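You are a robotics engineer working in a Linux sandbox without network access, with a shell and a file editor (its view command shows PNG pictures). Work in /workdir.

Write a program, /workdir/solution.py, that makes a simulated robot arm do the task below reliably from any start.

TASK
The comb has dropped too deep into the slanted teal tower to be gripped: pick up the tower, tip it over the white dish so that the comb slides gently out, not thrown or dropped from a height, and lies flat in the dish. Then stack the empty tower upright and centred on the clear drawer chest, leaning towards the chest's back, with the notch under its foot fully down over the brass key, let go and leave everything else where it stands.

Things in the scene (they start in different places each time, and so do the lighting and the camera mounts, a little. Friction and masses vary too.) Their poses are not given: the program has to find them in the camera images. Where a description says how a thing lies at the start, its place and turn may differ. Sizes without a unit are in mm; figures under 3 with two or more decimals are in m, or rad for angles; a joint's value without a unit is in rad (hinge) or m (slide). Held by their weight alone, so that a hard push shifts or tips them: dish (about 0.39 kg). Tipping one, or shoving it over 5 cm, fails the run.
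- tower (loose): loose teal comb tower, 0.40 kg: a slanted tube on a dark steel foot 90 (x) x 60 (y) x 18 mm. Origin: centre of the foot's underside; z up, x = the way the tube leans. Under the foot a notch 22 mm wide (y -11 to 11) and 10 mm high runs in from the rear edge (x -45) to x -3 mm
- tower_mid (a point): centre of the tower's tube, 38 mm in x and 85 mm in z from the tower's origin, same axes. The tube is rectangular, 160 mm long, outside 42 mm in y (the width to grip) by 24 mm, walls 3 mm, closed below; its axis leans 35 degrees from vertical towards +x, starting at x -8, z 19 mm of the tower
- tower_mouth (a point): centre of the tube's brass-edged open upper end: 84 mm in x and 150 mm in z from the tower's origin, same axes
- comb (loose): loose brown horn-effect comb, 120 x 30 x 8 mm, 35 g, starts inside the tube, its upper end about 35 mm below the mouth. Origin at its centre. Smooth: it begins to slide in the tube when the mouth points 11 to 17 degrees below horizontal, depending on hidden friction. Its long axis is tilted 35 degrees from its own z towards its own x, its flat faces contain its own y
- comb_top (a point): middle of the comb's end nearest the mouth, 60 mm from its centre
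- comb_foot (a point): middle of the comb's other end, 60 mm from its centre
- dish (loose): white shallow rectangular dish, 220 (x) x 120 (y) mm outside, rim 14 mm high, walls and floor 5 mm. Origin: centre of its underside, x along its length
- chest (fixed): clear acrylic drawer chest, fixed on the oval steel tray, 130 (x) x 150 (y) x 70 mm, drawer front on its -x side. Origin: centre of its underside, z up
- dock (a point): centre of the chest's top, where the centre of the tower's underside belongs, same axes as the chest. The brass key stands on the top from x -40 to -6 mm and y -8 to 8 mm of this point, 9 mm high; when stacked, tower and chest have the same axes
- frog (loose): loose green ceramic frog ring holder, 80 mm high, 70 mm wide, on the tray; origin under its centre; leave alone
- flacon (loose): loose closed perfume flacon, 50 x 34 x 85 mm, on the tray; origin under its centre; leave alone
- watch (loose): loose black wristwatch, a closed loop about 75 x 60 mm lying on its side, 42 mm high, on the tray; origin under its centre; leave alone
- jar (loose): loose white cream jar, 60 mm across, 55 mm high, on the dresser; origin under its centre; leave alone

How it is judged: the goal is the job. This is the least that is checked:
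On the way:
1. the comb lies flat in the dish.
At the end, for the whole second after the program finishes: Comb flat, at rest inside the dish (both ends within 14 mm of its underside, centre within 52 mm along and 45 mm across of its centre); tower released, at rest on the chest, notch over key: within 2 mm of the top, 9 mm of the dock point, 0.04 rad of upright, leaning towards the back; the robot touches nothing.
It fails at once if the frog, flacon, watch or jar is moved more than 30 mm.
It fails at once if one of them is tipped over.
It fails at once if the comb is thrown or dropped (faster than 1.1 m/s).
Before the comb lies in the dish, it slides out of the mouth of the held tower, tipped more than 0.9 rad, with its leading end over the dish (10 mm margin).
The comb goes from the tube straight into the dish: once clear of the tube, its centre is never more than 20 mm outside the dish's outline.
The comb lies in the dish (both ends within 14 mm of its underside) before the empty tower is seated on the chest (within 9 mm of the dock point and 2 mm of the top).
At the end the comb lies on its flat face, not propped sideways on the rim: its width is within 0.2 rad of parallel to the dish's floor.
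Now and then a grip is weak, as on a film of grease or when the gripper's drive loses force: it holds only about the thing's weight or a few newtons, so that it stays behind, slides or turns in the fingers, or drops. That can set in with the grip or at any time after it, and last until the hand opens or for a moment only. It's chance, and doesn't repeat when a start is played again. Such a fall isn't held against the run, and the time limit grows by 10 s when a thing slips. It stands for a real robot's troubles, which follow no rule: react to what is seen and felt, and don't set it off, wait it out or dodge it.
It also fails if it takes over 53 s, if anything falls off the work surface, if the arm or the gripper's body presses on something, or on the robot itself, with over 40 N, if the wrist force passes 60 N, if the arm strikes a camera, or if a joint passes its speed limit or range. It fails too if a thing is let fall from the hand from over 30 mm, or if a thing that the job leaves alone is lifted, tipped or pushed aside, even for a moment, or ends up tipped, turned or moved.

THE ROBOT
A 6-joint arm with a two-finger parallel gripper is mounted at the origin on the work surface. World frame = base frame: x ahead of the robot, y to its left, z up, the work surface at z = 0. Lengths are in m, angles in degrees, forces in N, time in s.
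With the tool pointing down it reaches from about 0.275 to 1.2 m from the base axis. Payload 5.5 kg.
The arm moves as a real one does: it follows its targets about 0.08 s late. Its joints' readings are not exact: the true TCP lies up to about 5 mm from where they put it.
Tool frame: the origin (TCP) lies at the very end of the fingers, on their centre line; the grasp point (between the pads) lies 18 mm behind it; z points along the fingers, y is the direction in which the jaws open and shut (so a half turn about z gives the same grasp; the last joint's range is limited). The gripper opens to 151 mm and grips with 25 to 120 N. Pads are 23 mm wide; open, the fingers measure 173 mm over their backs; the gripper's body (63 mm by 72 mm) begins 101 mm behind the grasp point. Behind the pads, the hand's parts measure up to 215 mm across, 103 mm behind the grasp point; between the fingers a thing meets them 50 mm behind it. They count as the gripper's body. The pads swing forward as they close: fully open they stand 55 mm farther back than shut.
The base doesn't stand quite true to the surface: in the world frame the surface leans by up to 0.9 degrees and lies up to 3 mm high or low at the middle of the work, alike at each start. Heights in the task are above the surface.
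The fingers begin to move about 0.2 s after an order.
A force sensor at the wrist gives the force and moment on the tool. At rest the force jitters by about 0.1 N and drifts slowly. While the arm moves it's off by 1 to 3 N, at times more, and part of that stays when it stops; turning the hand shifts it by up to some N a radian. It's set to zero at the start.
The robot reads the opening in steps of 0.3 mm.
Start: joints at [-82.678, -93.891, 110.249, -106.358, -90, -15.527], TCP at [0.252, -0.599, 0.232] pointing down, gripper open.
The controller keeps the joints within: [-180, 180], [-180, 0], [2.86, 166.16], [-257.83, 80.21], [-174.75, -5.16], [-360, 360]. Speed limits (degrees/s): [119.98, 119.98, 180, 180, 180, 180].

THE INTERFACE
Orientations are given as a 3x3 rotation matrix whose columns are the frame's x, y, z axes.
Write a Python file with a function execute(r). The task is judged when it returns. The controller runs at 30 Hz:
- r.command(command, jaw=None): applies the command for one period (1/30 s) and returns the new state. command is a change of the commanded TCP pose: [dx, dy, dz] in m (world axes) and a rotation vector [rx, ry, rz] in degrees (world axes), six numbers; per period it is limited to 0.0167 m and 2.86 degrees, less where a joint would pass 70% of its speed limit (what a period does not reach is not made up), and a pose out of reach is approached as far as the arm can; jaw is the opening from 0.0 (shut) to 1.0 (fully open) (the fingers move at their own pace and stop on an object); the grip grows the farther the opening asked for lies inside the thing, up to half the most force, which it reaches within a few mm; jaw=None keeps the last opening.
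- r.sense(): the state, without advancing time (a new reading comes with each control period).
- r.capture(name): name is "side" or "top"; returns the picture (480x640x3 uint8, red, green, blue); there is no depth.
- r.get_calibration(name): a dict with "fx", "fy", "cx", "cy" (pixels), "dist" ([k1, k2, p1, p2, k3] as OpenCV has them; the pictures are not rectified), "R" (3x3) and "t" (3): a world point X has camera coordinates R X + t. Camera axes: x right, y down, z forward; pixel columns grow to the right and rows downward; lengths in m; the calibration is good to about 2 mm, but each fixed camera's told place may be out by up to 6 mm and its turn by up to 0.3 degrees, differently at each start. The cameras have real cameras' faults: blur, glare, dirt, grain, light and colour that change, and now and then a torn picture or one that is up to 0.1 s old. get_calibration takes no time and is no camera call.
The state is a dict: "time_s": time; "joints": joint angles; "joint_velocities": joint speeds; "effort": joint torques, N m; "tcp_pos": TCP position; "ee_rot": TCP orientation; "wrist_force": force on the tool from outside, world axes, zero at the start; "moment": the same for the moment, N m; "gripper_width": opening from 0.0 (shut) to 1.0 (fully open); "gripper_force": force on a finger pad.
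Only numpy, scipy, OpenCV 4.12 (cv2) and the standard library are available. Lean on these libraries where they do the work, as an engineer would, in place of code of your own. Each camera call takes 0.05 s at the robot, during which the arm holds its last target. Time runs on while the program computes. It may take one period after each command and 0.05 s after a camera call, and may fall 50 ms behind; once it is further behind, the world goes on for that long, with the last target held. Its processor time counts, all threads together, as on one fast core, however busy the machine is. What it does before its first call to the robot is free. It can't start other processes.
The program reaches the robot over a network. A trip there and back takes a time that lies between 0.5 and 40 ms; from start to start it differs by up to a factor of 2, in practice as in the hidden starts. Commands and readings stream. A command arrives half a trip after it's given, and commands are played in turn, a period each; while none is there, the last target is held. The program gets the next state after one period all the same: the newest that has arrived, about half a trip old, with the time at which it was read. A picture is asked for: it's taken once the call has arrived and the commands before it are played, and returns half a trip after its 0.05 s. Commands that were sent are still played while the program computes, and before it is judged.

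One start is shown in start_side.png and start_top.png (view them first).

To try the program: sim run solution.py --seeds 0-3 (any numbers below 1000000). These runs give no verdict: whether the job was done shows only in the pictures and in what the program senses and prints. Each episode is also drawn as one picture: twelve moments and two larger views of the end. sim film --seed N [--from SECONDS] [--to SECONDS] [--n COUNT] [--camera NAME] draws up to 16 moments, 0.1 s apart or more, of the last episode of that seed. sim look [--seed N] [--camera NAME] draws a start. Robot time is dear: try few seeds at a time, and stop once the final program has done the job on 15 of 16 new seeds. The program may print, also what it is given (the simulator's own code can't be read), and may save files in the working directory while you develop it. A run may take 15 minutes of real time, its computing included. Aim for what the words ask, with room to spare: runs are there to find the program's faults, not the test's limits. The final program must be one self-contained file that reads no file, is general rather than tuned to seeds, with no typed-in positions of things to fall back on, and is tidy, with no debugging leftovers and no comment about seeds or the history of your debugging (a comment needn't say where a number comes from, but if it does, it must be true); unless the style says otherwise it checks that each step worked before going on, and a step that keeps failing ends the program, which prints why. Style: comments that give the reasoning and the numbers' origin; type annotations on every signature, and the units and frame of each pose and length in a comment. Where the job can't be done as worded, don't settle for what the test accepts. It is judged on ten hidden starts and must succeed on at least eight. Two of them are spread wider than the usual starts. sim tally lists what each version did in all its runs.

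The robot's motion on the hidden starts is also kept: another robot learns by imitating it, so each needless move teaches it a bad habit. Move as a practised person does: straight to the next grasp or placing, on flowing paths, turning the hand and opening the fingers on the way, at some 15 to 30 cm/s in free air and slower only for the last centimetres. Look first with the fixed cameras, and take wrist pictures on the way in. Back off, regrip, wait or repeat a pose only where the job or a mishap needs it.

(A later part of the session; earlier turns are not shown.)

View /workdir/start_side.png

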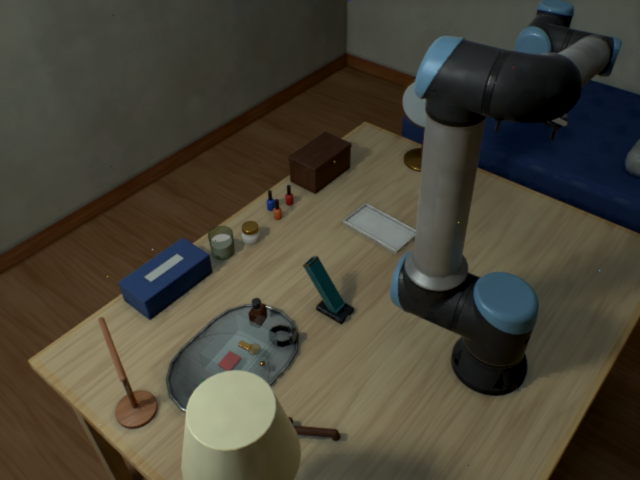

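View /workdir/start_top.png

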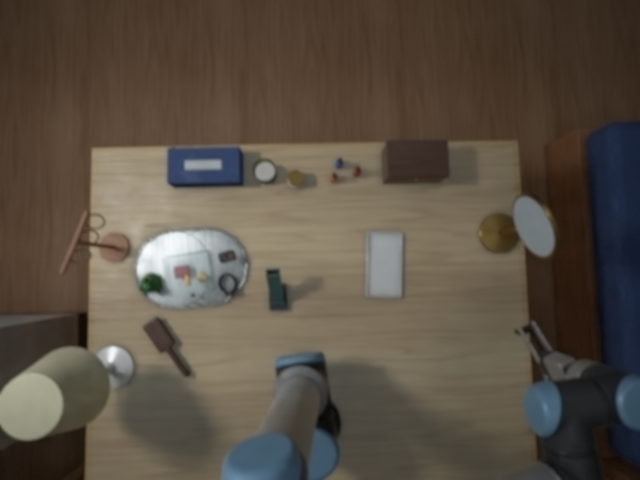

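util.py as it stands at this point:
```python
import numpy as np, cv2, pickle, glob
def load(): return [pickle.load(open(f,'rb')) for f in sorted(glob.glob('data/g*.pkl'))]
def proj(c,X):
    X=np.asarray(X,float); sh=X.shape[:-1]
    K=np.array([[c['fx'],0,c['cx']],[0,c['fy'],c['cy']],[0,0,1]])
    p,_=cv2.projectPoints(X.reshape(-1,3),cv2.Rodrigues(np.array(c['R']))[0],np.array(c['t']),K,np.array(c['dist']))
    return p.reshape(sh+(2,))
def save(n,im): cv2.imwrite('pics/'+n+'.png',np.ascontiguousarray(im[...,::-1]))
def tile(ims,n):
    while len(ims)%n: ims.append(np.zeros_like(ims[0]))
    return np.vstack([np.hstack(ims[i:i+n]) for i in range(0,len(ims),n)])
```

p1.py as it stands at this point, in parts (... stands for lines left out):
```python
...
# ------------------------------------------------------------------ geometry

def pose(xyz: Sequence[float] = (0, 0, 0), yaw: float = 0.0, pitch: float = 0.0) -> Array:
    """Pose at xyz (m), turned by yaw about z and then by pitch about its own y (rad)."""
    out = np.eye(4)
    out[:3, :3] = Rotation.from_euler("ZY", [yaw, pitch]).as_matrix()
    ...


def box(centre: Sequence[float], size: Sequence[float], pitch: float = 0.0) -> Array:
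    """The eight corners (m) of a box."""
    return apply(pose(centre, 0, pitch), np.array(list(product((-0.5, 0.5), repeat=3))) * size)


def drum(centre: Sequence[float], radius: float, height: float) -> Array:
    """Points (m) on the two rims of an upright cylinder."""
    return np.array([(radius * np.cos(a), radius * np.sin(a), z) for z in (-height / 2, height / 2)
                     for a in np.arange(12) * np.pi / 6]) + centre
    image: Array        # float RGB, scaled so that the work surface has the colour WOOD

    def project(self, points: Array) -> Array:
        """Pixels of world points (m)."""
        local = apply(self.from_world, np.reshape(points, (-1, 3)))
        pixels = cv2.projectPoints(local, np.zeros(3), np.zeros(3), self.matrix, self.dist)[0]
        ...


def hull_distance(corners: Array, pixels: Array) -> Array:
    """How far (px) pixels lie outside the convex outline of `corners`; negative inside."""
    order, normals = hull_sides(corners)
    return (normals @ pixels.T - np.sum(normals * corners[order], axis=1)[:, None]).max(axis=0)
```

```bash
cd /workdir; cat > solution.py <<'E'
"""Tip the comb out of the teal tower into the dish, then stack the tower on the chest.

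The tower is gripped once, low on its tube, and that grip serves for pouring and stacking.
The notch clears the key by only 3 mm a side, less than the error of the arm or of a camera.
So the held tower is measured just above the chest with the cameras that found the key, which
cancels both errors, and it is then lowered by feel.

Lengths are in m, angles in rad, forces in N and times in s unless a comment says otherwise.
A pose is a 4x4 matrix; it is in the world (robot base) frame unless a comment names another.
"""
from __future__ import annotations

from dataclasses import dataclass, replace
from itertools import product
from typing import Any, Callable, NamedTuple, Sequence

import cv2
import numpy as np
from scipy import ndimage
from scipy.optimize import least_squares
from scipy.spatial import ConvexHull
from scipy.spatial.transform import Rotation

Array = np.ndarray
cv2.setNumThreads(1)  # processor time counts over all threads, so more of them gain nothing


class Failure(Exception):
    """The job cannot go on; the text says why."""


class Mishap(Exception):
    """A step went wrong in a way that can be made good."""


# ---------------------------------------------------------------------------- geometry

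def pose(xyz: Sequence[float] = (0, 0, 0), yaw: float = 0.0, pitch: float = 0.0) -> Array:
    """Pose at xyz (m), turned by yaw about z and then by pitch about its own y (rad)."""
    return nudge((*xyz, 0, 0, yaw)) @ nudge((0, 0, 0, 0, pitch, 0))


def nudge(step: Sequence[float]) -> Array:
    """Pose from six numbers: a position (m) and a rotation vector (rad)."""
    out = np.eye(4)
    out[:3, :3] = cv2.Rodrigues(np.array(step[3:], float))[0]
    out[:3, 3] = step[:3]
    return out


def between(a: Array, b: Array) -> Array:
    """Pose b in the frame of pose a, as a position (m) and a rotation vector (rad)."""
    local = np.linalg.inv(a) @ b
    return np.r_[local[:3, 3], Rotation.from_matrix(local[:3, :3]).as_rotvec()]


def apply(frame: Array, points: Array) -> Array:
    """Points (m) given in `frame`, expressed in that frame's parent."""
    return np.asarray(points) @ frame[:3, :3].T + frame[:3, 3]


def raised(frame: Array, height: float) -> Array:
    """A pose moved up by `height` (m) along world z."""
    return pose((0, 0, height)) @ frame


def heading(frame: Array) -> float:
    """Yaw (rad) of a pose, read from its y axis so that its pitch does not matter."""
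    return float(np.arctan2(-frame[0, 1], frame[1, 1]))


def tilt(frame: Array) -> float:
    """Angle (rad) between a pose's z axis and the vertical."""
    return float(np.arccos(np.clip(frame[2, 2], -1, 1)))


def box(centre: Sequence[float], size: Sequence[float], pitch: float = 0.0) -> Array:
    """The eight corners (m) of a box."""
    return apply(pose(centre, 0, pitch), np.array(list(product((-0.5, 0.5), repeat=3))) * size)


def drum(centre: Sequence[float], radius: float, height: float, sides: int = 12) -> Array:
    """Points (m) on the two rims of an upright cylinder."""
    return np.array([(radius * np.cos(a), radius * np.sin(a), z) for z in (-height / 2, height / 2)
                     for a in np.arange(sides) * 2 * np.pi / sides]) + centre


def capsule(a: Array, b: Array, radius: float) -> Array:
    """Points (m) whose convex hull is about a rod with round ends from a to b."""
    spokes = np.array([s for s in product((-1, 0, 1), repeat=3) if any(s)], float)
    ball = radius * spokes / np.linalg.norm(spokes, axis=1, keepdims=True)
    return np.vstack([a + ball, b + ball])


# ---------------------------------------------------------------------------- the things

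# Tower frame, m, from the task's description.
LEAN = np.radians(35)
TUBE_MID = np.array([0.038, 0.0, 0.085])
TUBE_FRAME = pose(TUBE_MID, 0, LEAN)  # z runs up the tube, x through its lower wall
TOWER = (box(TUBE_MID, (0.024, 0.042, 0.160), LEAN), box((0, 0, 0.009), (0.090, 0.060, 0.018)))
LIP = apply(TUBE_FRAME, np.array([0.012, 0, 0.080]))  # lower edge of the mouth
BALANCE = np.array([0.006, 0, 0.025])  # centre of mass: x from the wrist moment, z an estimate

# Dish frame, m, from the task's description.
DISH = box((0, 0, 0.007), (0.220, 0.120, 0.014))
DISH_FLOOR = 0.005

# Dock frame, m. The acrylic hardly shows, so the chest is found by what is fixed in and on it.
# The key is from the task's description; the other three were fitted to pictures of the chest.
KEY = box((-0.023, 0, 0.0045), (0.034, 0.016, 0.009))
RED_BOX = box((0.0098, 0.0306, -0.0489), (0.0353, 0.0469, 0.0088))
GOLD_DISC = drum((-0.0203, -0.034, -0.0521), 0.0148, 0.0071)
KNOB = drum((-0.0731, 0, -0.034), 0.0045, 0.006)
MARKS = (RED_BOX, GOLD_DISC, KNOB, KEY)  # in the order in which they hide one another
KEY_HEIGHT = 0.009
DOCK_HEIGHT = 0.075  # m above the surface: the 70 mm chest and the tray's floor, found by touch

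# World frame, m: the robot's 190 mm base flange, and the column above it that hides its far side.
FLANGE = drum((0, 0, 0.007), 0.095, 0.014, 32)
COLUMN = drum((0, 0, 0.17), 0.09, 0.2)


def surface(y: float) -> float:
    """World z (m) of the work surface at world y (m), from touching it with the fingers.

    The task says that the base stands alike at each start.
    """
    return -0.004 + 0.003 * y


def resting_poses() -> list[Array]:
    """Poses in which the tower can lie on the plane z = 0, the tube's middle over the origin."""
    corners = np.vstack(TOWER)
    hull = ConvexHull(corners)
    found = []
    for facet, plane in zip(hull.simplices, hull.equations):
        below = BALANCE - plane[:3] * (plane[:3] @ BALANCE + plane[3])
        shares = np.linalg.lstsq(np.vstack([corners[facet].T, np.ones(3)]), np.r_[below, 1], rcond=None)[0]
        if shares.min() >= 0:  # stable: the centre of mass is over this facet
            rest = nudge((0, 0, 0, *Rotation.align_vectors([0, 0, -1], plane[:3])[0].as_rotvec()))
            mid = apply(rest, TUBE_MID)
            found.append(pose((-mid[0], -mid[1], -plane[3])) @ rest)
    return found


UPRIGHT = pose((-TUBE_MID[0], 0, 0))
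RESTS = resting_poses()


# ---------------------------------------------------------------------------- cameras

# The part of the surface that is searched (world x and y, m) and the cell size of its maps (m).
AREA_X, AREA_Y, CELL = (0.22, 0.86), (-0.62, 0.62), 0.004
WOOD = np.float32([170, 140, 100])  # pictures are scaled to give the surface this colour (RGB)
DARK = np.float32([0.8, 0.2, 0.0])  # colour mix in which the tower is darker than all around it
PALE = np.float32([1.0, 0.0, -2.0])  # colour mix in which the white dish is below the yellow wood


@dataclass(frozen=True)
class View:
    """A fixed camera and one picture from it."""

    matrix: Array  # pinhole matrix, px
    dist: Array  # distortion, as OpenCV has it
    from_world: Array  # pose of the world in the camera's frame, m
    slack: float  # px by which the whole picture may still be out of place
    image: Array | None = None  # float RGB
    covers: tuple[Array, ...] = ()  # convex shapes (px) in which the robot hides the scene

    def showing(self, pictures: Sequence[Array], robot: Sequence[Array]) -> View:
        """This camera with new pictures, and the robot's convex parts (world, m) at the time."""
        image = np.mean(pictures, axis=0, dtype=np.float32)
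        wood = np.median(self.plan(image, 0.0)[::4, ::4].reshape(-1, 3), axis=0)
        return replace(self, image=image * (WOOD / np.maximum(wood, 1)),
                       covers=tuple(self.project(part) for part in robot))

    def anchored(self, seen: Array, true: Array) -> View:
        """This camera moved so that what it saw at one world point (m) lies at another."""
        return replace(self, from_world=self.from_world @ pose(seen - true))

    def project(self, points: Array) -> Array:
        """Pixels of world points (m)."""
        local = apply(self.from_world, np.reshape(points, (-1, 3)))
        pixels = cv2.projectPoints(local, np.zeros(3), np.zeros(3), self.matrix, self.dist)[0]
        return pixels.reshape(np.shape(points)[:-1] + (2,))

    def at_height(self, pixel: Sequence[float], z: float) -> Array:
        """The world point (m) at height z (m) that shows at a pixel."""
        flat = cv2.undistortPoints(np.array([[pixel]], float), self.matrix, self.dist)[0, 0]
        to_world = np.linalg.inv(self.from_world)
        ray, eye = to_world[:3, :3] @ np.r_[flat, 1], to_world[:3, 3]
        return eye + ray * (z - eye[2]) / ray[2]

    def plan(self, picture: Array, z: float) -> Array:
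        """A picture redrawn as a map of the plane at height z (m): rows by world x, columns by y."""
        cell_to_world = np.array([[0, CELL, AREA_X[0]], [CELL, 0, AREA_Y[0]], [0, 0, z], [0, 0, 1]])
        camera_to_cell = np.linalg.inv(self.from_world[:3] @ cell_to_world)
        size = (round(np.ptp(AREA_Y) / CELL), round(np.ptp(AREA_X) / CELL))
        maps = cv2.initUndistortRectifyMap(self.matrix, self.dist, None, camera_to_cell, size, cv2.CV_32FC1)
        return cv2.remap(picture, *maps, cv2.INTER_LINEAR)

    def in_sight(self, pixels: Array) -> Array:
        """Which of some pixels the robot does not hide."""
        return np.all([hull_distance(cover, pixels) > 1.5 for cover in self.covers], axis=0)


def camera(calibration: dict[str, Any], slack: float) -> View:
    """A view without a picture yet, from the robot's calibration."""
    c = calibration
    from_world = np.eye(4)
    from_world[:3, :3], from_world[:3, 3] = c["R"], c["t"]
    matrix = np.array([[c["fx"], 0, c["cx"]], [0, c["fy"], c["cy"]], [0, 0, 1.0]])
    return View(matrix, np.array(c["dist"], float), from_world, slack)


def cell_point(cell: Sequence[int], height: float) -> Array:
    """World point (m) of a map's (row, column), `height` (m) above the surface."""
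    y = AREA_Y[0] + cell[1] * CELL
    return np.array([AREA_X[0] + cell[0] * CELL, y, surface(y) + height])


def peak_cells(plan: Array, count: int) -> Array:
    """The highest peaks of a map as (row, column), best first."""
    peaks = np.argwhere(plan == ndimage.maximum_filter(plan, 15))
    return peaks[np.argsort(-plan[tuple(peaks.T)])[:count]]


def sample(picture: Array, pixels: Array) -> Array:
    """A picture's interpolated values at a table of pixels."""
    return cv2.remap(picture, pixels.astype(np.float32), None, cv2.INTER_LINEAR, borderMode=cv2.BORDER_REPLICATE)


def hull_sides(corners: Array) -> tuple[Array, Array]:
    """Indices of the convex outline of some pixels, and the outward normals of its sides."""
    order = cv2.convexHull(corners.astype(np.float32), returnPoints=False).ravel()
    sides = corners[np.roll(order, -1)] - corners[order]
    return order, sides[:, ::-1] * (1, -1) / (np.linalg.norm(sides, axis=1, keepdims=True) + 1e-9)


def hull_distance(corners: Array, pixels: Array) -> Array:
    """How far (px) pixels lie outside the convex outline of `corners`; negative inside."""
    order, normals = hull_sides(corners)
    return (normals @ pixels.T - np.sum(normals * corners[order], axis=1)[:, None]).max(axis=0)


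# ---------------------------------------------------------------------------- finding things

class Fit(NamedTuple):
    """Where a thing was found."""

    frame: Array  # world pose, m
    support: float  # 0 to 1: how much of the model the pictures bear out


# Spreads: how far a guess may be out along world axes turned to its heading (3 x m, 3 x rad).
LEVEL = (0.02, 0.02, 0, 0, 0, 0.2)  # standing on a known plane
LOOSE = (0.02, 0.02, 0.005, 0.1, 0.1, 0.2)  # fallen, perhaps propped on something
HELD = (0.005, 0.005, 0.0007, 0.005, 0.02, 0.01)  # in the fingers, as high as when it was gripped
SLIPPED = (0.01, 0.008, 0.01, 0.005, 0.1, 0.01)  # in the fingers, free to slide and pivot
FAR, NEAR = (7, 5, 3, 2, 2), (4, 3, 2)  # px searched for an edge in each round of a fit
FOUND = 0.5  # least support for a find; true outlines score 0.6 to 1


def outline(view: View, parts: Sequence[Array], frame: Array) -> tuple[Array, Array, Array]:
    """The visible silhouette of convex parts at a pose: model points (m), pixels, outward normals."""
    shapes = [view.project(apply(frame, part)) for part in parts]
    found = []
    for part, shape in zip(parts, shapes):
        order, normals = hull_sides(shape)
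        ends = np.roll(order, -1)
        counts = (np.linalg.norm(shape[ends] - shape[order], axis=1) / 1.5).astype(int)  # one per 1.5 px
        side = np.repeat(np.arange(len(order)), counts)
        share = np.concatenate([(np.arange(n) + 1) / (n + 1) for n in counts])[:, None]
        points = part[order[side]] * (1 - share) + part[ends[side]] * share
        pixels = view.project(apply(frame, points))
        free = view.in_sight(pixels)
        for other in shapes:
            if other is not shape:
                free &= hull_distance(other, pixels) > 1.5
        found.append((points[free], pixels[free], normals[side][free]))
    return tuple(np.concatenate(column) for column in zip(*found))


def nearest_edges(picture: Array, pixels: Array, normals: Array, reach: float) -> tuple[Array, Array]:
    """Along each normal, the offset (px) of the best dark-to-light edge and its strength (0 to 1)."""
    offsets = np.arange(-reach - 1, reach + 1.1, 0.5)
    profiles = sample(picture, pixels[:, None] + normals[:, None] * offsets[:, None])
    slopes = 2 * ndimage.gaussian_filter1d(profiles, 1.2, axis=1, order=1, mode="nearest")  # levels per px
    best = 2 + np.argmax((slopes * np.exp(-0.5 * (offsets / reach) ** 2))[:, 2:-2], axis=1)
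    left, peak, right = (slopes[np.arange(len(best)), best + k] for k in (-1, 0, 1))
    vertex = np.clip(0.5 * (right - left) / np.maximum(2 * peak - left - right, 1e-3), -2, 2)
    return offsets[best] + 0.5 * vertex, np.clip(peak / 10, 0, 1)  # 10 levels per px is well above grain


def fit_outline(views: Sequence[View], shade: Array, parts: Sequence[Array], guess: Array,
                spread: Sequence[float], reaches: Sequence[float] = FAR) -> Fit:
    """Slide a model's silhouette onto the edges in the pictures, by reweighted least squares.

    The unknowns are scaled to a prior of one: six for the pose, and for each view its shift
    and the amount by which blur has fattened the silhouette.
    """
    pictures = [view.image @ shade for view in views]
    basis = np.kron(np.eye(2), pose(yaw=heading(guess))[:3, :3]) * spread

    def placed(unknowns: Array) -> Array:
        out = nudge(basis @ unknowns)
        out[:3, :3] = out[:3, :3] @ guess[:3, :3]
        out[:3, 3] += guess[:3, 3]
        return out

    state, support = np.zeros(6 + 3 * len(views)), 0.0
    for reach in reaches:
        frame = placed(state[:6])
        trials = [placed(state[:6] + 0.01 * unit) for unit in np.eye(6)]
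        equations = []
        for index, (view, picture) in enumerate(zip(views, pictures)):
            points, pixels, normals = outline(view, parts, frame)
            if len(points) < 10:
                continue
            own = slice(6 + 3 * index, 9 + 3 * index)
            rows = np.zeros((len(points), len(state)))
            moved = view.project(np.array([apply(trial, points) for trial in trials]))
            rows[:, :6] = np.sum((moved - pixels) * normals, axis=2).T / 0.01
            rows[:, own] = np.c_[view.slack * normals, np.full(len(points), 0.5)]
            starts = pixels + normals * (rows[:, own] @ state[own])[:, None]
            offsets, strengths = nearest_edges(picture, starts, normals, reach)
            equations.append((rows, offsets + rows @ state, strengths))
        if not equations:
            return Fit(guess, 0.0)
        rows, gaps, strengths = (np.concatenate(column) for column in zip(*equations))
        for _ in range(8):
            weights = strengths / (1 + ((gaps - rows @ state) / (0.25 * reach)) ** 2)  # Cauchy: clutter drops out
            state = np.linalg.solve(rows.T * weights @ rows + np.eye(len(state)), rows.T @ (weights * gaps))
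        # A few points can fit anywhere, so fewer than 60 cannot give full support.
        support = float(np.sum(strengths * (np.abs(gaps - rows @ state) < 0.8)) / max(len(gaps), 60))
    return Fit(placed(state[:6]), support)


def teal(view: View) -> Array:
    """How teal each pixel is, 0.2 or more on the tube: the frog lacks its blue, the blue things its green."""
    red, green, blue = cv2.split(cv2.GaussianBlur(view.image, (0, 0), 1))
    return (np.minimum(green, 1.25 * blue) - red - 2 * np.maximum(0, blue - 1.05 * green)) / (green + red + 30)


def best_tower(views: Sequence[View], guesses: Sequence[Array], spread: Sequence[float], tries: int) -> Fit:
    """Rank guesses at the tower's pose by the colours under them, and fit the best few."""
    tube = apply(TUBE_FRAME, np.array([(0, y, z) for y in (-0.01, 0.01) for z in np.linspace(-0.06, 0.07, 5)]))
    foot = np.array(list(product((-0.035, 0.035), (-0.022, 0.022), (0.009,))))
    maps = []
    for view in views:
        evidence = np.dstack([teal(view) / 0.2, (140 - view.image[..., 0]) / 80]).clip(0, 1)  # teal, dark
        for cover in view.covers:
            cv2.fillConvexPoly(evidence, cv2.convexHull(cover.astype(np.int32)), (0.4, 0.5))  # no telling
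        maps.append(evidence)

    def likeness(frames: Sequence[Array]) -> Array:
        points = np.array([apply(frame, np.vstack([tube, foot])) for frame in frames])
        seen = np.mean([sample(m, view.project(points)) for m, view in zip(maps, views)], axis=0)
        return (seen[:, :len(tube)].mean(axis=1).sum(axis=1) + seen[:, len(tube):, 1].mean(axis=1)) / 3

    chosen: list[Array] = []
    for index in np.argsort(-likeness(guesses)):
        guess = guesses[index]
        # Guesses whose corners lie within 30 mm of each other would end in the same fit.
        if all(np.abs(apply(guess, TOWER[0]) - apply(other, TOWER[0])).max() > 0.03 for other in chosen):
            chosen.append(guess)
        if len(chosen) == tries:
            break
    fits = [fit_outline(views, DARK, TOWER, guess, spread) for guess in chosen]
    return fits[np.argmax(likeness([fit.frame for fit in fits]) + [fit.support for fit in fits])]


def teal_blobs(view: View, count: int) -> list[Array]:
    """Centres (px) of the most teal patches over the searched area."""
    tealness = cv2.GaussianBlur(teal(view), (0, 0), 1.5)
    for cover in view.covers:
        cv2.fillConvexPoly(tealness, cv2.convexHull(cover.astype(np.int32)), 0)
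    centres = []
    for cell in peak_cells(cv2.GaussianBlur(view.plan(tealness, TUBE_MID[2]), (0, 0), 2), count):
        u, v = np.clip(view.project(cell_point(cell, TUBE_MID[2])).round().astype(int), 0, (639, 479))
        patches = ndimage.label(tealness > 0.6 * tealness[v, u])[0]
        centres.append(np.array(ndimage.center_of_mass(patches == patches[v, u])[::-1]))
    return centres


def lying_guesses(view: View, pixel: Array, rests: Sequence[Array], height: float) -> list[Array]:
    """Tower poses on a plane `height` (m) above the surface that put the tube's middle at a pixel."""
    floor = surface(view.at_height(pixel, height)[1]) + height
    guesses = []
    for rest in rests:
        x, y, _ = view.at_height(pixel, floor + apply(rest, TUBE_MID)[2])
        guesses += [pose((x, y, floor), yaw) @ rest for yaw in np.radians(np.arange(0, 360, 12))]
    return guesses


def find_standing_tower(views: Sequence[View]) -> Fit:
    """The tower upright on the surface. Its teal shows best from the side."""
    guesses = [g for pixel in teal_blobs(views[0], 2) for g in lying_guesses(views[0], pixel, [UPRIGHT], 0)]
    return best_tower(views, guesses, LEVEL, 2)


def find_loose_tower(views: Sequence[View]) -> Fit:
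    """The tower lying any way up, on the surface or on the chest."""
    guesses = [guess for view in views for pixel in teal_blobs(view, 2) for height in (0.002, DOCK_HEIGHT)
               for guess in lying_guesses(view, pixel, RESTS, height)]
    return best_tower(views, guesses, LOOSE, 10)


def find_held_tower(views: Sequence[View], expected: Array, hand: Array) -> Fit:
    """The tower after a slip: flat pads let it slide and pivot only in their own plane."""
    pads = hand @ pose((0, 0, -PAD_DEPTH))
    slides = (-0.04, -0.02, 0, 0.02)  # m along the tool's x and z
    guesses = [pads @ pose((x, 0, -z), 0, pivot) @ np.linalg.inv(pads) @ expected
               for x in slides for z in slides for pivot in np.radians(np.arange(-100, 101, 10))]
    return best_tower(views, guesses, SLIPPED, 4)


def find_dish(views: Sequence[View]) -> Fit:
    """The dish: a 220 x 120 mm rectangle that is whiter inside than outside on all four sides."""
    plans = [cv2.GaussianBlur(view.plan(view.image @ -PALE, 0.008), (0, 0), 1) for view in views]

    def moved(plan: Array, by: Array) -> Array:
        """The map's values at an offset (world x and y, m) from each cell."""
        matrix = np.array([[1, 0, by[1] / CELL], [0, 1, by[0] / CELL]])
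        return cv2.warpAffine(plan, matrix, plan.shape[::-1], flags=cv2.INTER_NEAREST | cv2.WARP_INVERSE_MAP,
                              borderMode=cv2.BORDER_REPLICATE)

    yaws, scores = np.radians(np.arange(-90, 90, 6)), []  # of its two alike ends, x is the one away from the robot
    for yaw in yaws:
        along, across = pose(yaw=yaw)[:2, :2].T
        score = 0
        for normal, side, half, spots in ((along, across, 0.11, (-0.04, 0, 0.04)),
                                          (across, along, 0.06, (-0.09, -0.03, 0.03, 0.09))):
            # Steps are capped so that one strong edge of something else cannot outvote the rest.
            step = sum((moved(p, -0.012 * normal) - moved(p, 0.012 * normal)).clip(-40, 40) for p in plans)
            score += sum(sign * moved(step, sign * half * normal + spot * side) for sign in (1, -1) for spot in spots)
        scores.append(score)
    turn, *cell = np.unravel_index(np.argmax(scores), np.shape(scores))
    return fit_outline(views, PALE, [DISH], pose(cell_point(cell, 0), yaws[turn]), LEVEL)


def chroma(image: Array) -> Array:
    """Red minus green and green minus blue, which highlights and shadows change little."""
    return image @ np.float32([[1, 0], [-1, 1], [0, -1]])


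def fit_marks(view: View, guess: Array, blur: float) -> Fit:
    """The dock's pose, by painting the chest's marks (blurred by `blur` px) to match a picture."""

    def placed(step: Array) -> Array:
        return guess @ pose((0.003 * step[0], 0.003 * step[1], 0), 0.05 * step[2])  # each unit is about 1 px

    def misfit(step: Array, pixels: Array, colours: Array, softness: float) -> Array:
        layers = np.vstack([np.ones(len(pixels)), (pixels - pixels.mean(axis=0)).T / 20])  # a sloping background
        frame = placed(step)
        for mark in MARKS:
            cover = 0.5 - 0.5 * np.tanh(0.85 * hull_distance(view.project(apply(frame, mark)), pixels) / softness)
            layers = np.vstack([layers * (1 - cover), cover])
        paints = np.linalg.solve(layers @ layers.T + 1e-3 * np.eye(len(layers)), layers @ colours)
        return (colours - layers.T @ paints).ravel()

    for margin in (7, 3.5):  # px around the marks: first wide to catch them, then tight
        near = np.zeros(view.image.shape[:2], np.uint8)
        for mark in MARKS:
            shape = cv2.convexHull(view.project(apply(guess, mark)).round().astype(np.int32))
            cv2.fillConvexPoly(near, shape, 1)
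            cv2.polylines(near, [shape], True, 1, round(2 * margin))
        pixels = np.argwhere(near)[:, ::-1]
        visible = view.in_sight(pixels)
        if visible.sum() <= len(pixels) / 2:
            return Fit(guess, 0.0)
        pixels = pixels[visible]
        colours = chroma(view.image[pixels[:, 1], pixels[:, 0]])
        result = least_squares(misfit, np.zeros(3), args=(pixels, colours, max(blur, margin / 3.5)),
                               loss="soft_l1", f_scale=8, max_nfev=8, xtol=1e-2, ftol=1e-4)
        guess = placed(result.x)
    return Fit(guess, float(1 - np.var(result.fun) / np.var(colours, axis=0).mean()))


MARKS_FOUND = 0.8  # share of the colour explained: 0.8 to 0.98 at the chest, below 0.7 at nail polish


def find_dock(views: Sequence[View]) -> list[Fit]:
    """The dock as each camera sees it. Red spots are tried in turn until the other marks fit too."""
    red = RED_BOX.mean(axis=0)
    height = DOCK_HEIGHT + red[2]
    tints = [cv2.GaussianBlur(chroma(view.image), (0, 0), 1) for view in views]
    redness = sum(view.plan(tint[..., 0] - tint[..., 1], height) for view, tint in zip(views, tints))
    spots = peak_cells(cv2.GaussianBlur(redness, (0, 0), 3) - cv2.GaussianBlur(redness, (0, 0), 10), 4)
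    guesses = [[pose(cell_point(spot, height), yaw) @ pose(-red) for yaw in np.radians(np.arange(0, 360, 6))]
               for spot in spots]
    # Dock frame, m: three warm-coloured marks, then four places where the drawer is empty.
    probes = np.array([red, GOLD_DISC.mean(axis=0), KEY.mean(axis=0), (0.045, -0.045, -0.05),
                       (0.05, 0, -0.05), (-0.04, 0.05, -0.05), (0.01, -0.04, -0.05)])
    points = np.array([apply(guess, probes) for row in guesses for guess in row])
    warmth = sum(sample(tint, view.project(points)) @ (1, 0.5) for view, tint in zip(views, tints))
    warm, empty = warmth[:, :3], warmth[:, 3:]
    scores = (warm.mean(axis=1) + warm.min(axis=1) - empty.mean(axis=1) - empty.max(axis=1)).reshape(len(spots), -1)
    for spot in np.argsort(-scores.max(axis=1)):
        guess = guesses[spot][scores[spot].argmax()]
        fits = [fit_marks(view, guess, blur) for view, blur in zip(views, (1.0, 2.7))]  # px, fitted to pictures
        if max(fit.support for fit in fits) > MARKS_FOUND:
            return fits
    raise Failure("the chest is not to be seen")


def comb_in_dish(views: Sequence[View], dish: Array) -> bool:
    """Whether either camera shows a brown patch of about the comb's size on the dish's floor."""
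    pitch = 0.002  # m between samples, which cover the floor (dish frame) short of its rim
    floor = np.array([[(x, y, 0.01) for y in np.arange(-0.048, 0.049, pitch)] for x in np.arange(-0.1, 0.101, pitch)])
    for view in views:
        pixels = view.project(apply(dish, floor))
        visible = view.in_sight(pixels.reshape(-1, 2)).reshape(floor.shape[:2])
        if visible.mean() < 0.5:
            continue
        colours = sample(view.image, pixels)
        red, _, blue = cv2.split(colours / np.maximum(np.percentile(colours[visible], 70, axis=0), 1))
        brown = visible & ((red - blue) / (red + blue + 0.1) > 0.06) & (blue < 0.85)
        brown = ndimage.binary_opening(brown, iterations=2)
        if brown.sum() * pitch ** 2 > 0.4 * 0.120 * 0.030:  # blur pales the comb's edges
            return True
    return False


# ---------------------------------------------------------------------------- the arm

PERIOD = 1 / 30  # s
FULL_OPENING = 0.151  # m
PAD_DEPTH = 0.015  # m from the TCP to the pads' middle: 18 mm, less 3 mm they swing back... 
TURN_RADIUS = 0.25  # m of path that one radian counts for: keeps turns under the 86 deg/s limit
ACCELERATION = 0.8  # m/s^2
TRAVEL, EASE, CREEP = 0.30, 0.11, 0.014  # m/s: free air, last centimetres, feeling for contact
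FIRM_GRIP = 45.0  # N on a pad: a sound grip reads 60 or more, a weak one 31 or less
BUMP = 20.0  # N at the wrist: the tower's weight and the errors of motion stay under 10
TOUCH = 3.0  # N of change: less than the tower's weight, more than the error of a slow move


class Stop(NamedTuple):
    """A point on a path."""

    hand: Array  # world pose of the TCP, m
    speed: float  # m/s on the way there
    rounding: float = 0.0  # m before and after it over which the corner is cut


def plan_track(start: Array, stops: Sequence[Stop]) -> Array:
    """A flowing path, one row per period: world position (m) and the turn from `start` (rad, its axes)."""
    knots = np.array([np.r_[hand[:3, 3], TURN_RADIUS * between(start, hand)[3:]]
                      for hand in [start] + [stop.hand for stop in stops]])
    legs = np.diff(knots, axis=0)
    lengths = np.linalg.norm(legs, axis=1) + 1e-9
    pieces, limits, here = [], [], knots[0]
    share = np.linspace(0, 1, 30, endpoint=False)[:, None]
    for i, stop in enumerate(stops):
        cut = min(stop.rounding, lengths[i] / 2, lengths[i + 1] / 2) if i + 1 < len(stops) else 0
        entry = knots[i + 1] - legs[i] * cut / lengths[i]
        pieces.append(here + share * (entry - here))
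        limits.append(np.full(len(share), stop.speed))
        here = entry
        if cut:  # a quadratic Bezier curve around the corner
            here = knots[i + 1] + legs[i + 1] * cut / lengths[i + 1]
            pieces.append((1 - share) ** 2 * entry + 2 * share * (1 - share) * knots[i + 1] + share ** 2 * here)
            limits.append(np.linspace(stop.speed, stops[i + 1].speed, len(share)))
    path, squares = np.vstack(pieces + [here]), np.concatenate(limits + [[0]]) ** 2
    squares[0] = 0
    gaps = np.linalg.norm(np.diff(path, axis=0), axis=1)
    gain = 2 * ACCELERATION * np.r_[0, np.cumsum(gaps)]  # v^2 changes by at most 2 a s
    speeds = np.sqrt(np.min(squares + np.abs(gain[:, None] - gain), axis=1))
    times = np.r_[0, np.cumsum(2 * gaps / (speeds[1:] + speeds[:-1] + 1e-9))]
    ticks = np.arange(-1, times[-1] / PERIOD + 3) * PERIOD
    track = np.array([np.interp(ticks, times, column) for column in path.T]).T
    track[:, 3:] /= TURN_RADIUS
    return ndimage.uniform_filter1d(track, 5, axis=0, mode="nearest")  # takes the jerk out


class Arm:
    """Moves the hand and reports what it feels."""

    def __init__(self, robot: Any) -> None:
        self.robot = robot
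        self.state = robot.sense()
        self.target = self.hand()  # world pose last commanded, m
        self.opening = FULL_OPENING  # m asked of the jaws

    def hand(self) -> Array:
        """World pose (m) of the TCP as the joints read it."""
        out = pose(self.state["tcp_pos"])
        out[:3, :3] = self.state["ee_rot"]
        return out

    def width(self) -> float:
        """The gap (m) between the pads."""
        return self.state["gripper_width"] * FULL_OPENING

    def holding(self) -> bool:
        """Whether the closed jaws stand on something: the tube is at least 24 mm thick."""
        return self.opening == 0 and self.width() > 0.018

    def firm(self) -> bool:
        """Whether the grip has its full strength."""
        return self.holding() and self.state["gripper_force"] > FIRM_GRIP

    def parts(self) -> list[Array]:
        """Convex shapes (world, m) around the arm and hand. The links are those of a UR10e."""
        base, lift, bend = np.radians(self.state["joints"][:3])
        out, left, up = pose(yaw=base)[:3, :3].T
        shoulder = 0.181 * up
        elbow = shoulder + 0.613 * (np.cos(lift) * out - np.sin(lift) * up)
        wrist = elbow + 0.572 * (np.cos(lift + bend) * out - np.sin(lift + bend) * up)
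        hand, spread = self.hand(), self.width()
        body, pivot = apply(hand, np.array([(0, 0, -0.16), (0, 0, -0.40)]))
        return [capsule(shoulder, shoulder + 0.19 * left, 0.09),
                capsule(shoulder + 0.176 * left, elbow + 0.176 * left, 0.065),
                capsule(elbow, elbow + 0.19 * left, 0.08),
                capsule(elbow + 0.039 * left, wrist + 0.039 * left, 0.05),
                capsule(wrist + 0.02 * left, wrist + 0.174 * left, 0.055),
                capsule(wrist + 0.174 * left, pivot, 0.06),
                capsule(pivot, body, 0.052),
                apply(hand, box((0, 0, -0.025), (0.026, spread + 0.034, 0.054))),
                apply(hand, box((0, 0, -0.085), (0.045, spread + 0.084, 0.080)))]

    def step(self, target: Array) -> None:
        """Command a world pose (m) for one period."""
        turn = Rotation.from_matrix(target[:3, :3] @ self.target[:3, :3].T).as_rotvec(degrees=True)
        self.state = self.robot.command(np.r_[target[:3, 3] - self.target[:3, 3], turn], self.opening / FULL_OPENING)
        self.target = target

    def settle(self, seconds: float) -> Array:
        """Stand still; returns the wrist force (world, N) at the end."""
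        forces = []
        for _ in range(round(seconds / PERIOD)):
            self.step(self.target)
            forces.append(self.state["wrist_force"])
        # What the controller could not reach is not made up, so take up any gap that is left.
        gap = between(self.target, self.hand())
        if np.linalg.norm(gap[:3]) > 0.005 or np.linalg.norm(gap[3:]) > 0.02:
            self.target = self.hand()
        return np.mean(forces[-3:], axis=0)

    def close(self) -> None:
        """Close the jaws until they have stopped."""
        self.opening = 0.0
        widths = []
        for _ in range(45):  # 1.5 s: a full stroke takes 1.2
            self.step(self.target)
            widths.append(self.width())
            if len(widths) > 10 and widths[-4] - widths[-1] < 0.001:  # they start only after 0.2 s
                return

    def open(self, opening: float) -> None:
        """Open the jaws to `opening` (m), waiting only until the pads are well off the tube."""
        self.opening = opening
        for _ in range(30):
            self.step(self.target)
            if self.width() > opening - 0.02:
                return
        raise Failure("the jaws do not open")

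    def follow(self, stops: Sequence[Stop], sound: Callable[[], bool] | None = None,
               touched: Callable[[], bool] | None = None) -> bool:
        """Run through the stops. Returns whether `touched` ended the move early.

        A bump, or a grip that is no longer `sound`, raises a Mishap once the arm stands.
        """
        start = self.target
        track = plan_track(start, stops)

        def at(index: float) -> Array:
            row = [np.interp(index, np.arange(len(track)), column) for column in track.T]
            out = start @ nudge((0, 0, 0, *row[3:]))
            out[:3, 3] = row[:3]
            return out

        for i in range(len(track)):
            self.step(at(i))
            if touched and touched():
                self.step(at(i - 2))  # the arm runs two periods late: go back to where it touched
                return True
            if np.linalg.norm(self.state["wrist_force"]) > BUMP:
                for back in range(1, 9):
                    self.step(at(i - back))
                raise Mishap("the hand or the tower bumped into something")
            if sound and not sound():
                for ahead in np.cumsum(np.linspace(1, 0, 7)[1:]):  # a sudden stop would fling the tower
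                    self.step(at(i + ahead))
                raise Mishap("the grip gave way")
        return False

    def lower(self, above: Array, bottom: Array, speed: float = CREEP) -> bool:
        """Move the TCP by way of one world pose (m) down to another; True if the tower touches first."""
        hanging = self.state["wrist_force"][2]

        def touched() -> bool:
            return self.state["wrist_force"][2] - hanging > TOUCH

        return self.follow([Stop(above, 0.05, 0.002), Stop(bottom, speed)], touched=touched)


# ---------------------------------------------------------------------------- the job

def grasp(up_tube: float, approach: Sequence[float], jaws: Sequence[float]) -> Array:
    """TCP pose in the tower frame (m) with the pads on the tube, `up_tube` (m) from its middle.

    The directions of the fingers and of the jaws are given in the tube's frame.
    """
    z, y = np.array(approach) / np.linalg.norm(approach), np.array(jaws)
    out = pose((0, 0, up_tube))
    out[:3, :3] = np.c_[np.cross(y, z), y, z]
    return TUBE_FRAME @ out @ pose((0, 0, PAD_DEPTH))


# The working grasp is low on the tube, near the centre of mass, the fingertips 14 mm over the
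# foot. The hand leans 20 degrees back (55 from the tube): that keeps it off the tube, the wrist
# clear of the base for a near tower, and the hand 30 degrees above the table when pouring.
WORKING_GRASP = grasp(-0.038, (np.sin(np.radians(55)), 0, -np.cos(np.radians(55))), (0, -1, 0))
# Grasps that serve only to stand a fallen tower up: two for its sides and one for its back.
RESCUE_GRASPS = (grasp(0.0, (0, 1, -0.9), (1, 0, 0)), grasp(0.0, (0, -1, -0.9), (1, 0, 0)),
                 grasp(0.06, (-0.55, 0, -0.85), (0, -1, 0)))
HALF_TURN = pose(yaw=np.pi)  # tool frame: gives the same grasp
READY = 0.074  # m of opening: 16 mm a side around the tube, and still clear of a frog close by

POUR_SLOPE = 25  # degrees below level: the comb slides by 17 at the latest
LIP_HEIGHT = DISH_FLOOR + 0.011  # m, dish frame: low for a soft landing, yet twice the arm's error
LOW_CARRY = 0.040  # m under the foot: clears the dish's 14 mm rim as the foot swings round
HIGH_CARRY = 0.120  # m under the foot: 30 mm over the flacon on its tray
HOVER = 0.020  # m from the chest's top to the foot while it is measured: 11 mm over the key
# Dock frame x and y (m) at which to try the notch. It is open to the rear, so there is room
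# forward but only 3 mm backward; the sideways steps are less than its 6 mm of play.
SEATS = ((0.002, 0), (0.003, 0), (0.005, 0.004), (0.005, -0.004), (0.006, 0.008), (0.006, -0.008))
ATTEMPTS = 6


def reachable(hand: Array) -> bool:
    """Whether the TCP can take a world pose (m) with the wrist off the table and off the base."""
    wrist = apply(hand, np.array([0, 0, -0.40]))
    return hand[2, 2] < -np.cos(np.radians(70)) and np.hypot(wrist[0], wrist[1]) > 0.225


def within(frame: Array, point: Array, half_x: float, half_y: float) -> bool:
    """Whether a world point (m) is over a rectangle (half sizes, m) centred on a pose."""
    x, y, _ = apply(np.linalg.inv(frame), point)
    return abs(x) < half_x and abs(y) < half_y


class Job:
    """The steps of the task and what is known between them."""

    def __init__(self, robot: Any) -> None:
        self.robot = robot
        self.arm = Arm(robot)
        self.parked = self.arm.target  # world pose (m) of the TCP with the whole scene in view
        # The top camera starts with 4 px of slack: its mounting error at the surface.
        self.views = [camera(robot.get_calibration("side"), 0.0), camera(robot.get_calibration("top"), 4.0)]
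        self.tower, self.dish, self.dock = self.survey()  # world poses, m
        self.home = self.tower  # world pose (m) of a place known to be free
        self.held: Array | None = None  # the tower's pose in the tool frame (m) while it is gripped
        self.slipped = False  # whether the tower has moved in the present grip
        self.poured = False
        self.pours = 0

    # -- seeing

    def look(self, count: int = 1) -> list[View]:
        """New pictures from both cameras, each the mean of `count`."""
        self.views = [view.showing([self.robot.capture(name) for _ in range(count)], self.arm.parts())
                      for view, name in zip(self.views, ("side", "top"))]
        return self.views

    def survey(self) -> tuple[Array, Array, Array]:
        """Correct the cameras' mounting and find the world poses (m) of the tower, dish and dock."""
        for _ in range(3):
            side, top = self.look(2)
            # The robot's own base shows how far out the side camera is, which can be 15 mm.
            base = fit_outline([replace(side, covers=(side.project(COLUMN),))], DARK, [FLANGE], np.eye(4),
                               (0.02, 0.02, 0, 0, 0, 0))
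            if base.support > FOUND:
                side = side.anchored(base.frame[:3, 3], np.zeros(3))
            tower = find_standing_tower([side, top])
            above = fit_outline([replace(top, slack=0.0)], DARK, TOWER, tower.frame, LEVEL)
            if above.support > FOUND:
                top = replace(top.anchored(above.frame[:3, 3], tower.frame[:3, 3]), slack=0.7)
            dish = find_dish([side, top])
            if min(tower.support, dish.support) > FOUND:
                break
        else:
            raise Failure(f"the {'tower' if tower.support <= FOUND else 'dish'} is not to be seen")
        from_side, from_top = find_dock([side, top])
        dock = from_side if from_side.support > MARKS_FOUND else from_top  # the side view is the sharper
        if from_top.support > MARKS_FOUND:  # the cameras must agree best at the key
            key = KEY.mean(axis=0)
            top = replace(top.anchored(apply(from_top.frame, key), apply(dock.frame, key)), slack=0.7)
        self.views = [side, top]
        return tower.frame, dish.frame, dock.frame

    def measure_held(self) -> bool:
        """Update the tower's pose in the hand from the latest pictures; False if it does not show."""
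        hand = self.arm.hand()
        expected = hand @ self.held
        fit = fit_outline(self.views, DARK, TOWER, expected, SLIPPED, NEAR)
        if not self.slipped and fit.support > FOUND and abs(fit.frame[2, 3] - expected[2, 3]) < 0.005:
            # The joints give the height to 1 mm, the cameras only to 3.
            fit = fit_outline(self.views, DARK, TOWER, expected, HELD, NEAR)
        elif fit.support < 0.7:
            wide = find_held_tower(self.views, expected, hand)
            fit = wide if wide.support > fit.support else fit
        if fit.support > FOUND:
            self.held = np.linalg.inv(hand) @ fit.frame
        return fit.support > FOUND

    def relocate(self) -> None:
        """Find the tower after the hand has parted with it, moving aside only if the arm hides it."""
        for enough in (0.7, FOUND):
            self.arm.settle(0.2)
            fit = find_loose_tower(self.look())
            if fit.support > enough:
                self.tower = fit.frame
                dish = fit_outline(self.views, PALE, [DISH], self.dish, LEVEL)  # a fall may have moved it
                if dish.support > FOUND:
                    self.dish = dish.frame
                self.poured = comb_in_dish(self.views, self.dish)
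                return
            self.arm.follow([Stop(self.parked, TRAVEL)])
        raise Failure("the tower is not to be seen after the mishap")

    # -- carrying

    def hand_for(self, tower: Array) -> Array:
        """The TCP's world pose (m) that brings the held tower to a world pose (m)."""
        return tower @ np.linalg.inv(self.held)

    def carried(self) -> Array:
        """The held tower's commanded world pose (m)."""
        return self.arm.target @ self.held

    def pouring(self, x: float, z: float, slope: float) -> Array:
        """The TCP's world pose (m) with the lip at x, z (dish frame, m), `slope` degrees below level."""
        return self.hand_for(self.dish @ pose((x, 0, z), 0, np.radians(90 + slope) - LEAN) @ pose(-LIP))

    def at_dish(self) -> bool:
        """Whether the held tower is tipped with its lip low over the dish."""
        lip = apply(self.carried(), LIP)
        return tilt(self.carried()) > np.radians(60) and lip[2] < 0.07 and within(self.dish, lip, 0.11, 0.06)

    def over_tray(self, a: Array, b: Array) -> bool:
        """Whether the foot passes over the things on the tray between two world poses (m)."""
        # They stand within 80 and 150 mm of the dock; the foot adds its own half size.
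        return any(within(self.dock, p, 0.135, 0.19) for p in np.linspace(a[:3, 3], b[:3, 3], 20))

    def lifted(self, height: float) -> Stop:
        """A stop straight above, with the tower's lowest corner at least `height` (m) over the surface."""
        tower = self.carried()
        gap = apply(tower, np.vstack(TOWER))[:, 2].min() - surface(tower[1, 3])
        return Stop(raised(self.arm.target, max(height - gap, 0.0)), 0.18, 0.03)

    def free_spot(self) -> Array:
        """World pose (m) for standing the tower: the first free place on the way to where it stood."""
        for x, y, _ in np.linspace(self.carried()[:3, 3], self.home[:3, 3], 20):
            spot = pose((x, y, surface(y)), heading(self.home))
            # The dish's and the tray's half sizes plus room for the foot and the fingers.
            if not (within(self.dish, spot[:3, 3], 0.18, 0.13) or within(self.dock, spot[:3, 3], 0.20, 0.27)) \
                    and np.linalg.norm(spot[:2, 3] - self.home[:2, 3]) < 0.15 and reachable(spot @ WORKING_GRASP):
                return spot
        return self.home

    # -- steps

    def take(self, on_tower: Array) -> None:
        """Grip the tower with the TCP at a pose in its frame (m), and check the grip."""
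        arm = self.arm
        twins = [self.tower @ on_tower, self.tower @ on_tower @ HALF_TURN]
        hand = twins[np.argmin([np.linalg.norm(between(arm.target, twin)[3:]) for twin in twins])]
        # The last stretch runs along the fingers; from 140 mm back they pass over the tray's things.
        back = hand @ pose((0, 0, -0.14))
        back[2, 3] = max(back[2, 3], 0.16)
        stops = [Stop(back, TRAVEL, 0.08), Stop(hand @ pose((0, 0, -0.03)), 0.2, 0.01), Stop(hand, EASE)]
        offset = between(hand, arm.target)
        arm.opening = READY
        arm.follow(stops[1:] if np.hypot(*offset[:2]) < 0.03 and np.linalg.norm(offset[3:]) < 0.3 else stops)
        for _ in range(2):
            arm.close()
            if arm.firm():
                self.held, self.slipped = np.linalg.inv(hand) @ self.tower, False
                return
            if not arm.holding():
                break
            print("The grip is weak; gripping again.")
            arm.open(READY)
        raise Mishap("the fingers did not get a firm hold")

    def pick(self) -> None:
        """Take the tower in the working grasp, standing it up first if it has fallen out of reach."""
        if not reachable(self.tower @ WORKING_GRASP):
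            rescues = [on_tower for on_tower in RESCUE_GRASPS if reachable(self.tower @ on_tower)]
            if not rescues:
                raise Failure("the tower lies where the hand cannot take it")
            self.take(rescues[np.argmin([(self.tower @ on_tower)[2, 2] for on_tower in rescues])])
            self.put_down()
            self.relocate()
            if not reachable(self.tower @ WORKING_GRASP):
                raise Mishap("the tower did not stay standing")
        self.take(WORKING_GRASP)
        turn = between(self.home, self.tower)[3:]
        if np.linalg.norm(turn) > np.radians(45):  # after a fall: right it before the comb can slide
            height = HIGH_CARRY if self.over_tray(self.tower, self.tower) else LOW_CARRY
            level = pose((*self.tower[:2, 3], surface(self.tower[1, 3]) + height), heading(self.home))
            self.arm.follow([self.lifted(height - 0.02), Stop(self.hand_for(level), TRAVEL)], self.arm.firm)

    def pour(self) -> None:
        """Bring the mouth to the dish's middle and tip it until the comb has slid onto the floor."""
        if self.pours == 3:
            raise Failure("the comb does not come out into the dish")
        slope = POUR_SLOPE + 7 * self.pours  # steeper if it stuck before
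        # The tube arrives level, where the comb cannot slide yet. Its foot hangs 54 mm lower than
        # the mouth then, so the lip comes down only as the tipping lifts the foot.
        stops = [Stop(self.pouring(0, 0.080, -2), TRAVEL, 0.04), Stop(self.pouring(0, 0.030, 13), 0.14, 0.015),
                 Stop(self.pouring(0, LIP_HEIGHT, 20), 0.08, 0.01), Stop(self.pouring(0, LIP_HEIGHT, slope), 0.07)]
        if self.at_dish():
            stops = stops[2 if tilt(self.carried()) < np.radians(75) else 3:]
        elif self.over_tray(self.carried(), self.dish):
            stops = [self.lifted(HIGH_CARRY), Stop(raised(stops[0].hand, 0.1), TRAVEL, 0.04)] + stops
        else:
            stops = [self.lifted(LOW_CARRY + 0.01)] + stops
        self.arm.follow(stops, self.arm.firm)
        self.arm.settle(0.3)  # the time the comb takes to run out
        self.poured = True

    def carry_to_chest(self) -> None:
        """Draw the tube back off the comb, right the tower and bring it just over the key."""
        stops = []
        if self.at_dish():  # backing off low lets the comb's tail down onto the floor
            stops = [Stop(self.pouring(-0.085, LIP_HEIGHT + 0.002, POUR_SLOPE), EASE, 0.01),
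                     Stop(self.pouring(-0.085, 0.10, 15), 0.25, 0.05)]
        elif not within(self.dock, self.carried()[:3, 3], 0.02, 0.02):
            stops = [self.lifted(HIGH_CARRY if self.over_tray(self.carried(), self.carried()) else LOW_CARRY)]
        seat = self.dock @ pose((*SEATS[0], 0))
        high = self.hand_for(raised(seat, HIGH_CARRY - DOCK_HEIGHT))
        way = (stops[-1].hand if stops else self.arm.target)[:3, 3] - high[:3, 3]
        distance = np.hypot(way[0], way[1])
        if distance > 0.02:  # upright and at full height 0.25 m before the dock, where the tray begins
            before = pose((*way[:2] * min(0.25 / distance, 0.7), 0)) @ high
            stops += [Stop(before, TRAVEL, 0.08), Stop(high, TRAVEL, 0.025)]
        stops.append(Stop(self.hand_for(raised(seat, HOVER + 0.015 * self.slipped)), 0.15))
        self.arm.follow(stops, self.arm.holding if self.slipped and not self.arm.firm() else self.arm.firm)

    def line_up(self) -> None:
        """Check the comb and measure the tower over the key, going round again after a large correction."""
        for _ in range(3):
            self.arm.settle(0.2)  # the arm's lag, and a picture may be 0.1 s old
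            if not self.arm.holding():
                raise Mishap("the tower fell out of the hand")
            if not comb_in_dish(self.look(), self.dish) and not comb_in_dish(self.look(2), self.dish):
                self.poured, self.pours = False, self.pours + 1
                raise Mishap("the comb is not in the dish")
            before = self.held
            if not self.measure_held():
                continue
            change = between(before, self.held)
            if np.linalg.norm(change[:3]) < 0.012 and np.linalg.norm(change[3:]) < 0.1:
                return
            self.slipped = True
            hover = self.hand_for(self.dock @ pose((*SEATS[0], HOVER + 0.01)))
            if not reachable(hover):
                raise Mishap("the tower has turned too far in the fingers")
            self.arm.follow([Stop(hover, EASE)], self.arm.holding)
        print("The cameras do not show the tower well over the key; seating it by feel.")

    def seat(self) -> None:
        """Lower the tower until it stands on the chest's top and not on the key."""
        arm = self.arm
        for x, y in SEATS:
            above, bottom = (self.hand_for(self.dock @ pose((x, y, z))) for z in (KEY_HEIGHT + 0.004, -0.008))
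            if not arm.lower(above, bottom) or not arm.holding():
                raise Mishap("the tower did not come to rest on the chest")
            if between(self.dock, arm.hand() @ self.held)[2] < KEY_HEIGHT / 2:
                return
            # It stopped high: either the foot is on the key or the tower has slid in the fingers.
            arm.settle(0.2)
            fit = fit_outline(self.look(), DARK, TOWER, arm.hand() @ self.held, SLIPPED, NEAR)
            if fit.support > FOUND and between(self.dock, fit.frame)[2] < KEY_HEIGHT / 3:
                return
            print("The foot stands on the key; shifting it.")
            on_key = raised(arm.hand() @ self.held, KEY_HEIGHT - between(self.dock, arm.hand() @ self.held)[2])
            if (x, y) == SEATS[0]:  # the height is known now, which makes the picture exact
                fit = fit_outline(self.views, DARK, TOWER, on_key, HELD, NEAR)
                self.held = np.linalg.inv(arm.hand()) @ (fit.frame if fit.support > FOUND else on_key)
            arm.follow([Stop(raised(arm.target, 0.004), 0.05)])
        raise Failure("the notch does not find the key")

    def let_go(self) -> None:
        """Open the jaws and draw the fingers back along their own line."""
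        self.held = None
        self.arm.open(READY)
        self.arm.follow([Stop(self.arm.target @ pose((0, 0, -0.10)), 0.22)])

    def stacked(self, tower: Array) -> bool:
        """Whether a world pose (m) of the tower is seated. Resting on the key tilts it by 0.1 rad."""
        error = between(self.dock, tower)
        return np.hypot(*error[:2]) < 0.008 and abs(error[2]) < 0.006 and tilt(tower) < 0.04 and abs(error[5]) < 0.2

    def check_stacked(self) -> None:
        """Make sure from the pictures that the released tower is seated."""
        for _ in range(2):
            self.arm.settle(0.1)
            fit = fit_outline(self.look(), DARK, TOWER, self.dock, (0.005, 0.005, 0.001, 0.05, 0.05, 0.05))
            if fit.support > FOUND and self.stacked(fit.frame):
                return
        raise Mishap("the tower does not stand right on the chest")

    def put_down(self) -> None:
        """Stand the held tower on a free part of the surface and let go."""
        arm, spot = self.arm, self.free_spot()
        above = self.hand_for(raised(spot, 0.025))
        if not reachable(above):
            raise Failure("the tower has turned too far in the fingers to be stood up")
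        gap = between(spot, self.carried())
        if np.hypot(*gap[:2]) > 0.02 or np.linalg.norm(gap[3:]) > 0.5:
            height = HIGH_CARRY if self.over_tray(self.carried(), spot) else LOW_CARRY
            arm.follow([self.lifted(height), Stop(raised(above, height - 0.025), 0.2, 0.03), Stop(above, EASE)],
                       arm.holding)
            arm.settle(0.2)
            self.slipped = True
            self.look()
            self.measure_held()
        if between(spot, self.carried())[2] > 0.004:
            drop = min(0.012, between(spot, self.carried())[2])
            arm.lower(self.hand_for(raised(spot, drop)), self.hand_for(raised(spot, -0.015)), 0.02)
        self.let_go()

    def recover(self) -> None:
        """After a mishap, get back to a state from which the steps can go on."""
        arm = self.arm
        arm.settle(0.2)
        if self.held is not None and arm.holding():
            self.slipped = True
            self.look()
            seen = self.measure_held()
            # The twin grasps share a grasp point and a finger direction, so compare those.
            on_tower = np.linalg.inv(self.held)
            moved = np.linalg.norm(on_tower[:3, 3] - WORKING_GRASP[:3, 3]) > 0.015 \
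                or on_tower[:3, 2] @ WORKING_GRASP[:3, 2] < np.cos(0.2)
            if arm.firm() and seen and not moved:
                return
            if arm.holding() and self.poured and self.over_tray(self.carried(), self.carried()) \
                    and reachable(self.hand_for(self.dock)):
                return  # over the tray, the chest is the nearest place to put it
            if arm.holding():
                self.put_down()
        if arm.opening == 0 or arm.target[2, 3] < 0.1:
            self.let_go()
        self.relocate()

    def run(self) -> None:
        """Do the job, taking it up again after each mishap."""
        for attempt in range(ATTEMPTS):
            try:
                if attempt:
                    self.recover()
                if self.held is None:
                    if self.poured and self.stacked(self.tower):
                        return
                    self.pick()
                if not self.poured:
                    self.pour()
                self.carry_to_chest()
                self.line_up()
                self.seat()
                self.let_go()
                self.check_stacked()
                return
            except Mishap as mishap:
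                print(f"Mishap at {self.arm.state['time_s']:.1f} s: {mishap}.")
        raise Failure(f"{ATTEMPTS} attempts went wrong")


def execute(r: Any) -> None:
    """Entry point."""
    try:
        Job(r).run()
        print("Done: the comb lies in the dish and the tower is seated on the chest.")
    except Failure as failure:
        print(f"Stopped: {failure}.")
E
cat > t6.py <<'E'
from util import *
from solution import *
import time
np.set_printoptions(precision=1,suppress=True,linewidth=250)
def f(T): return np.r_[T[:3,3]*1000,np.degrees(heading(T))]
for r in RESTS: print(between(np.eye(4),r)*[1000,1000,1000,57.3,57.3,57.3],apply(r,TUBE_MID)*1000)
print(WORKING_GRASP.round(3)*1000)
class R:
    def __init__(s,d): s.d=d;s.i=0
    def sense(s): return s.d['s']
    def get_calibration(s,n): return s.d[n+'_cal']
    def capture(s,n): s.i+=1;return s.d[n][s.i%2]
if __name__=='__main__':
  ims=[]
  for d in load():
    t=time.time();j=Job(R(d));t=time.time()-t;t1=time.time();l=find_loose_tower(j.views)
    print(f(j.tower),f(j.dish),f(j.dock),comb_in_dish(j.views,j.dish),'%.2f'%t,between(j.tower,l.frame)*[1000,1000,1000,57,57,57],'%.2f %.2f'%(l.support,time.time()-t1))
  for v in j.views:
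    im=v.image.clip(0,255).astype(np.uint8)
    for c in v.covers: cv2.polylines(im,[cv2.convexHull(c.astype(np.int32))],True,(255,0,0))
    ims.append(im)
  save('t',tile(ims,2))
E
OMP_NUM_THREADS=1 python3 t6.py
```

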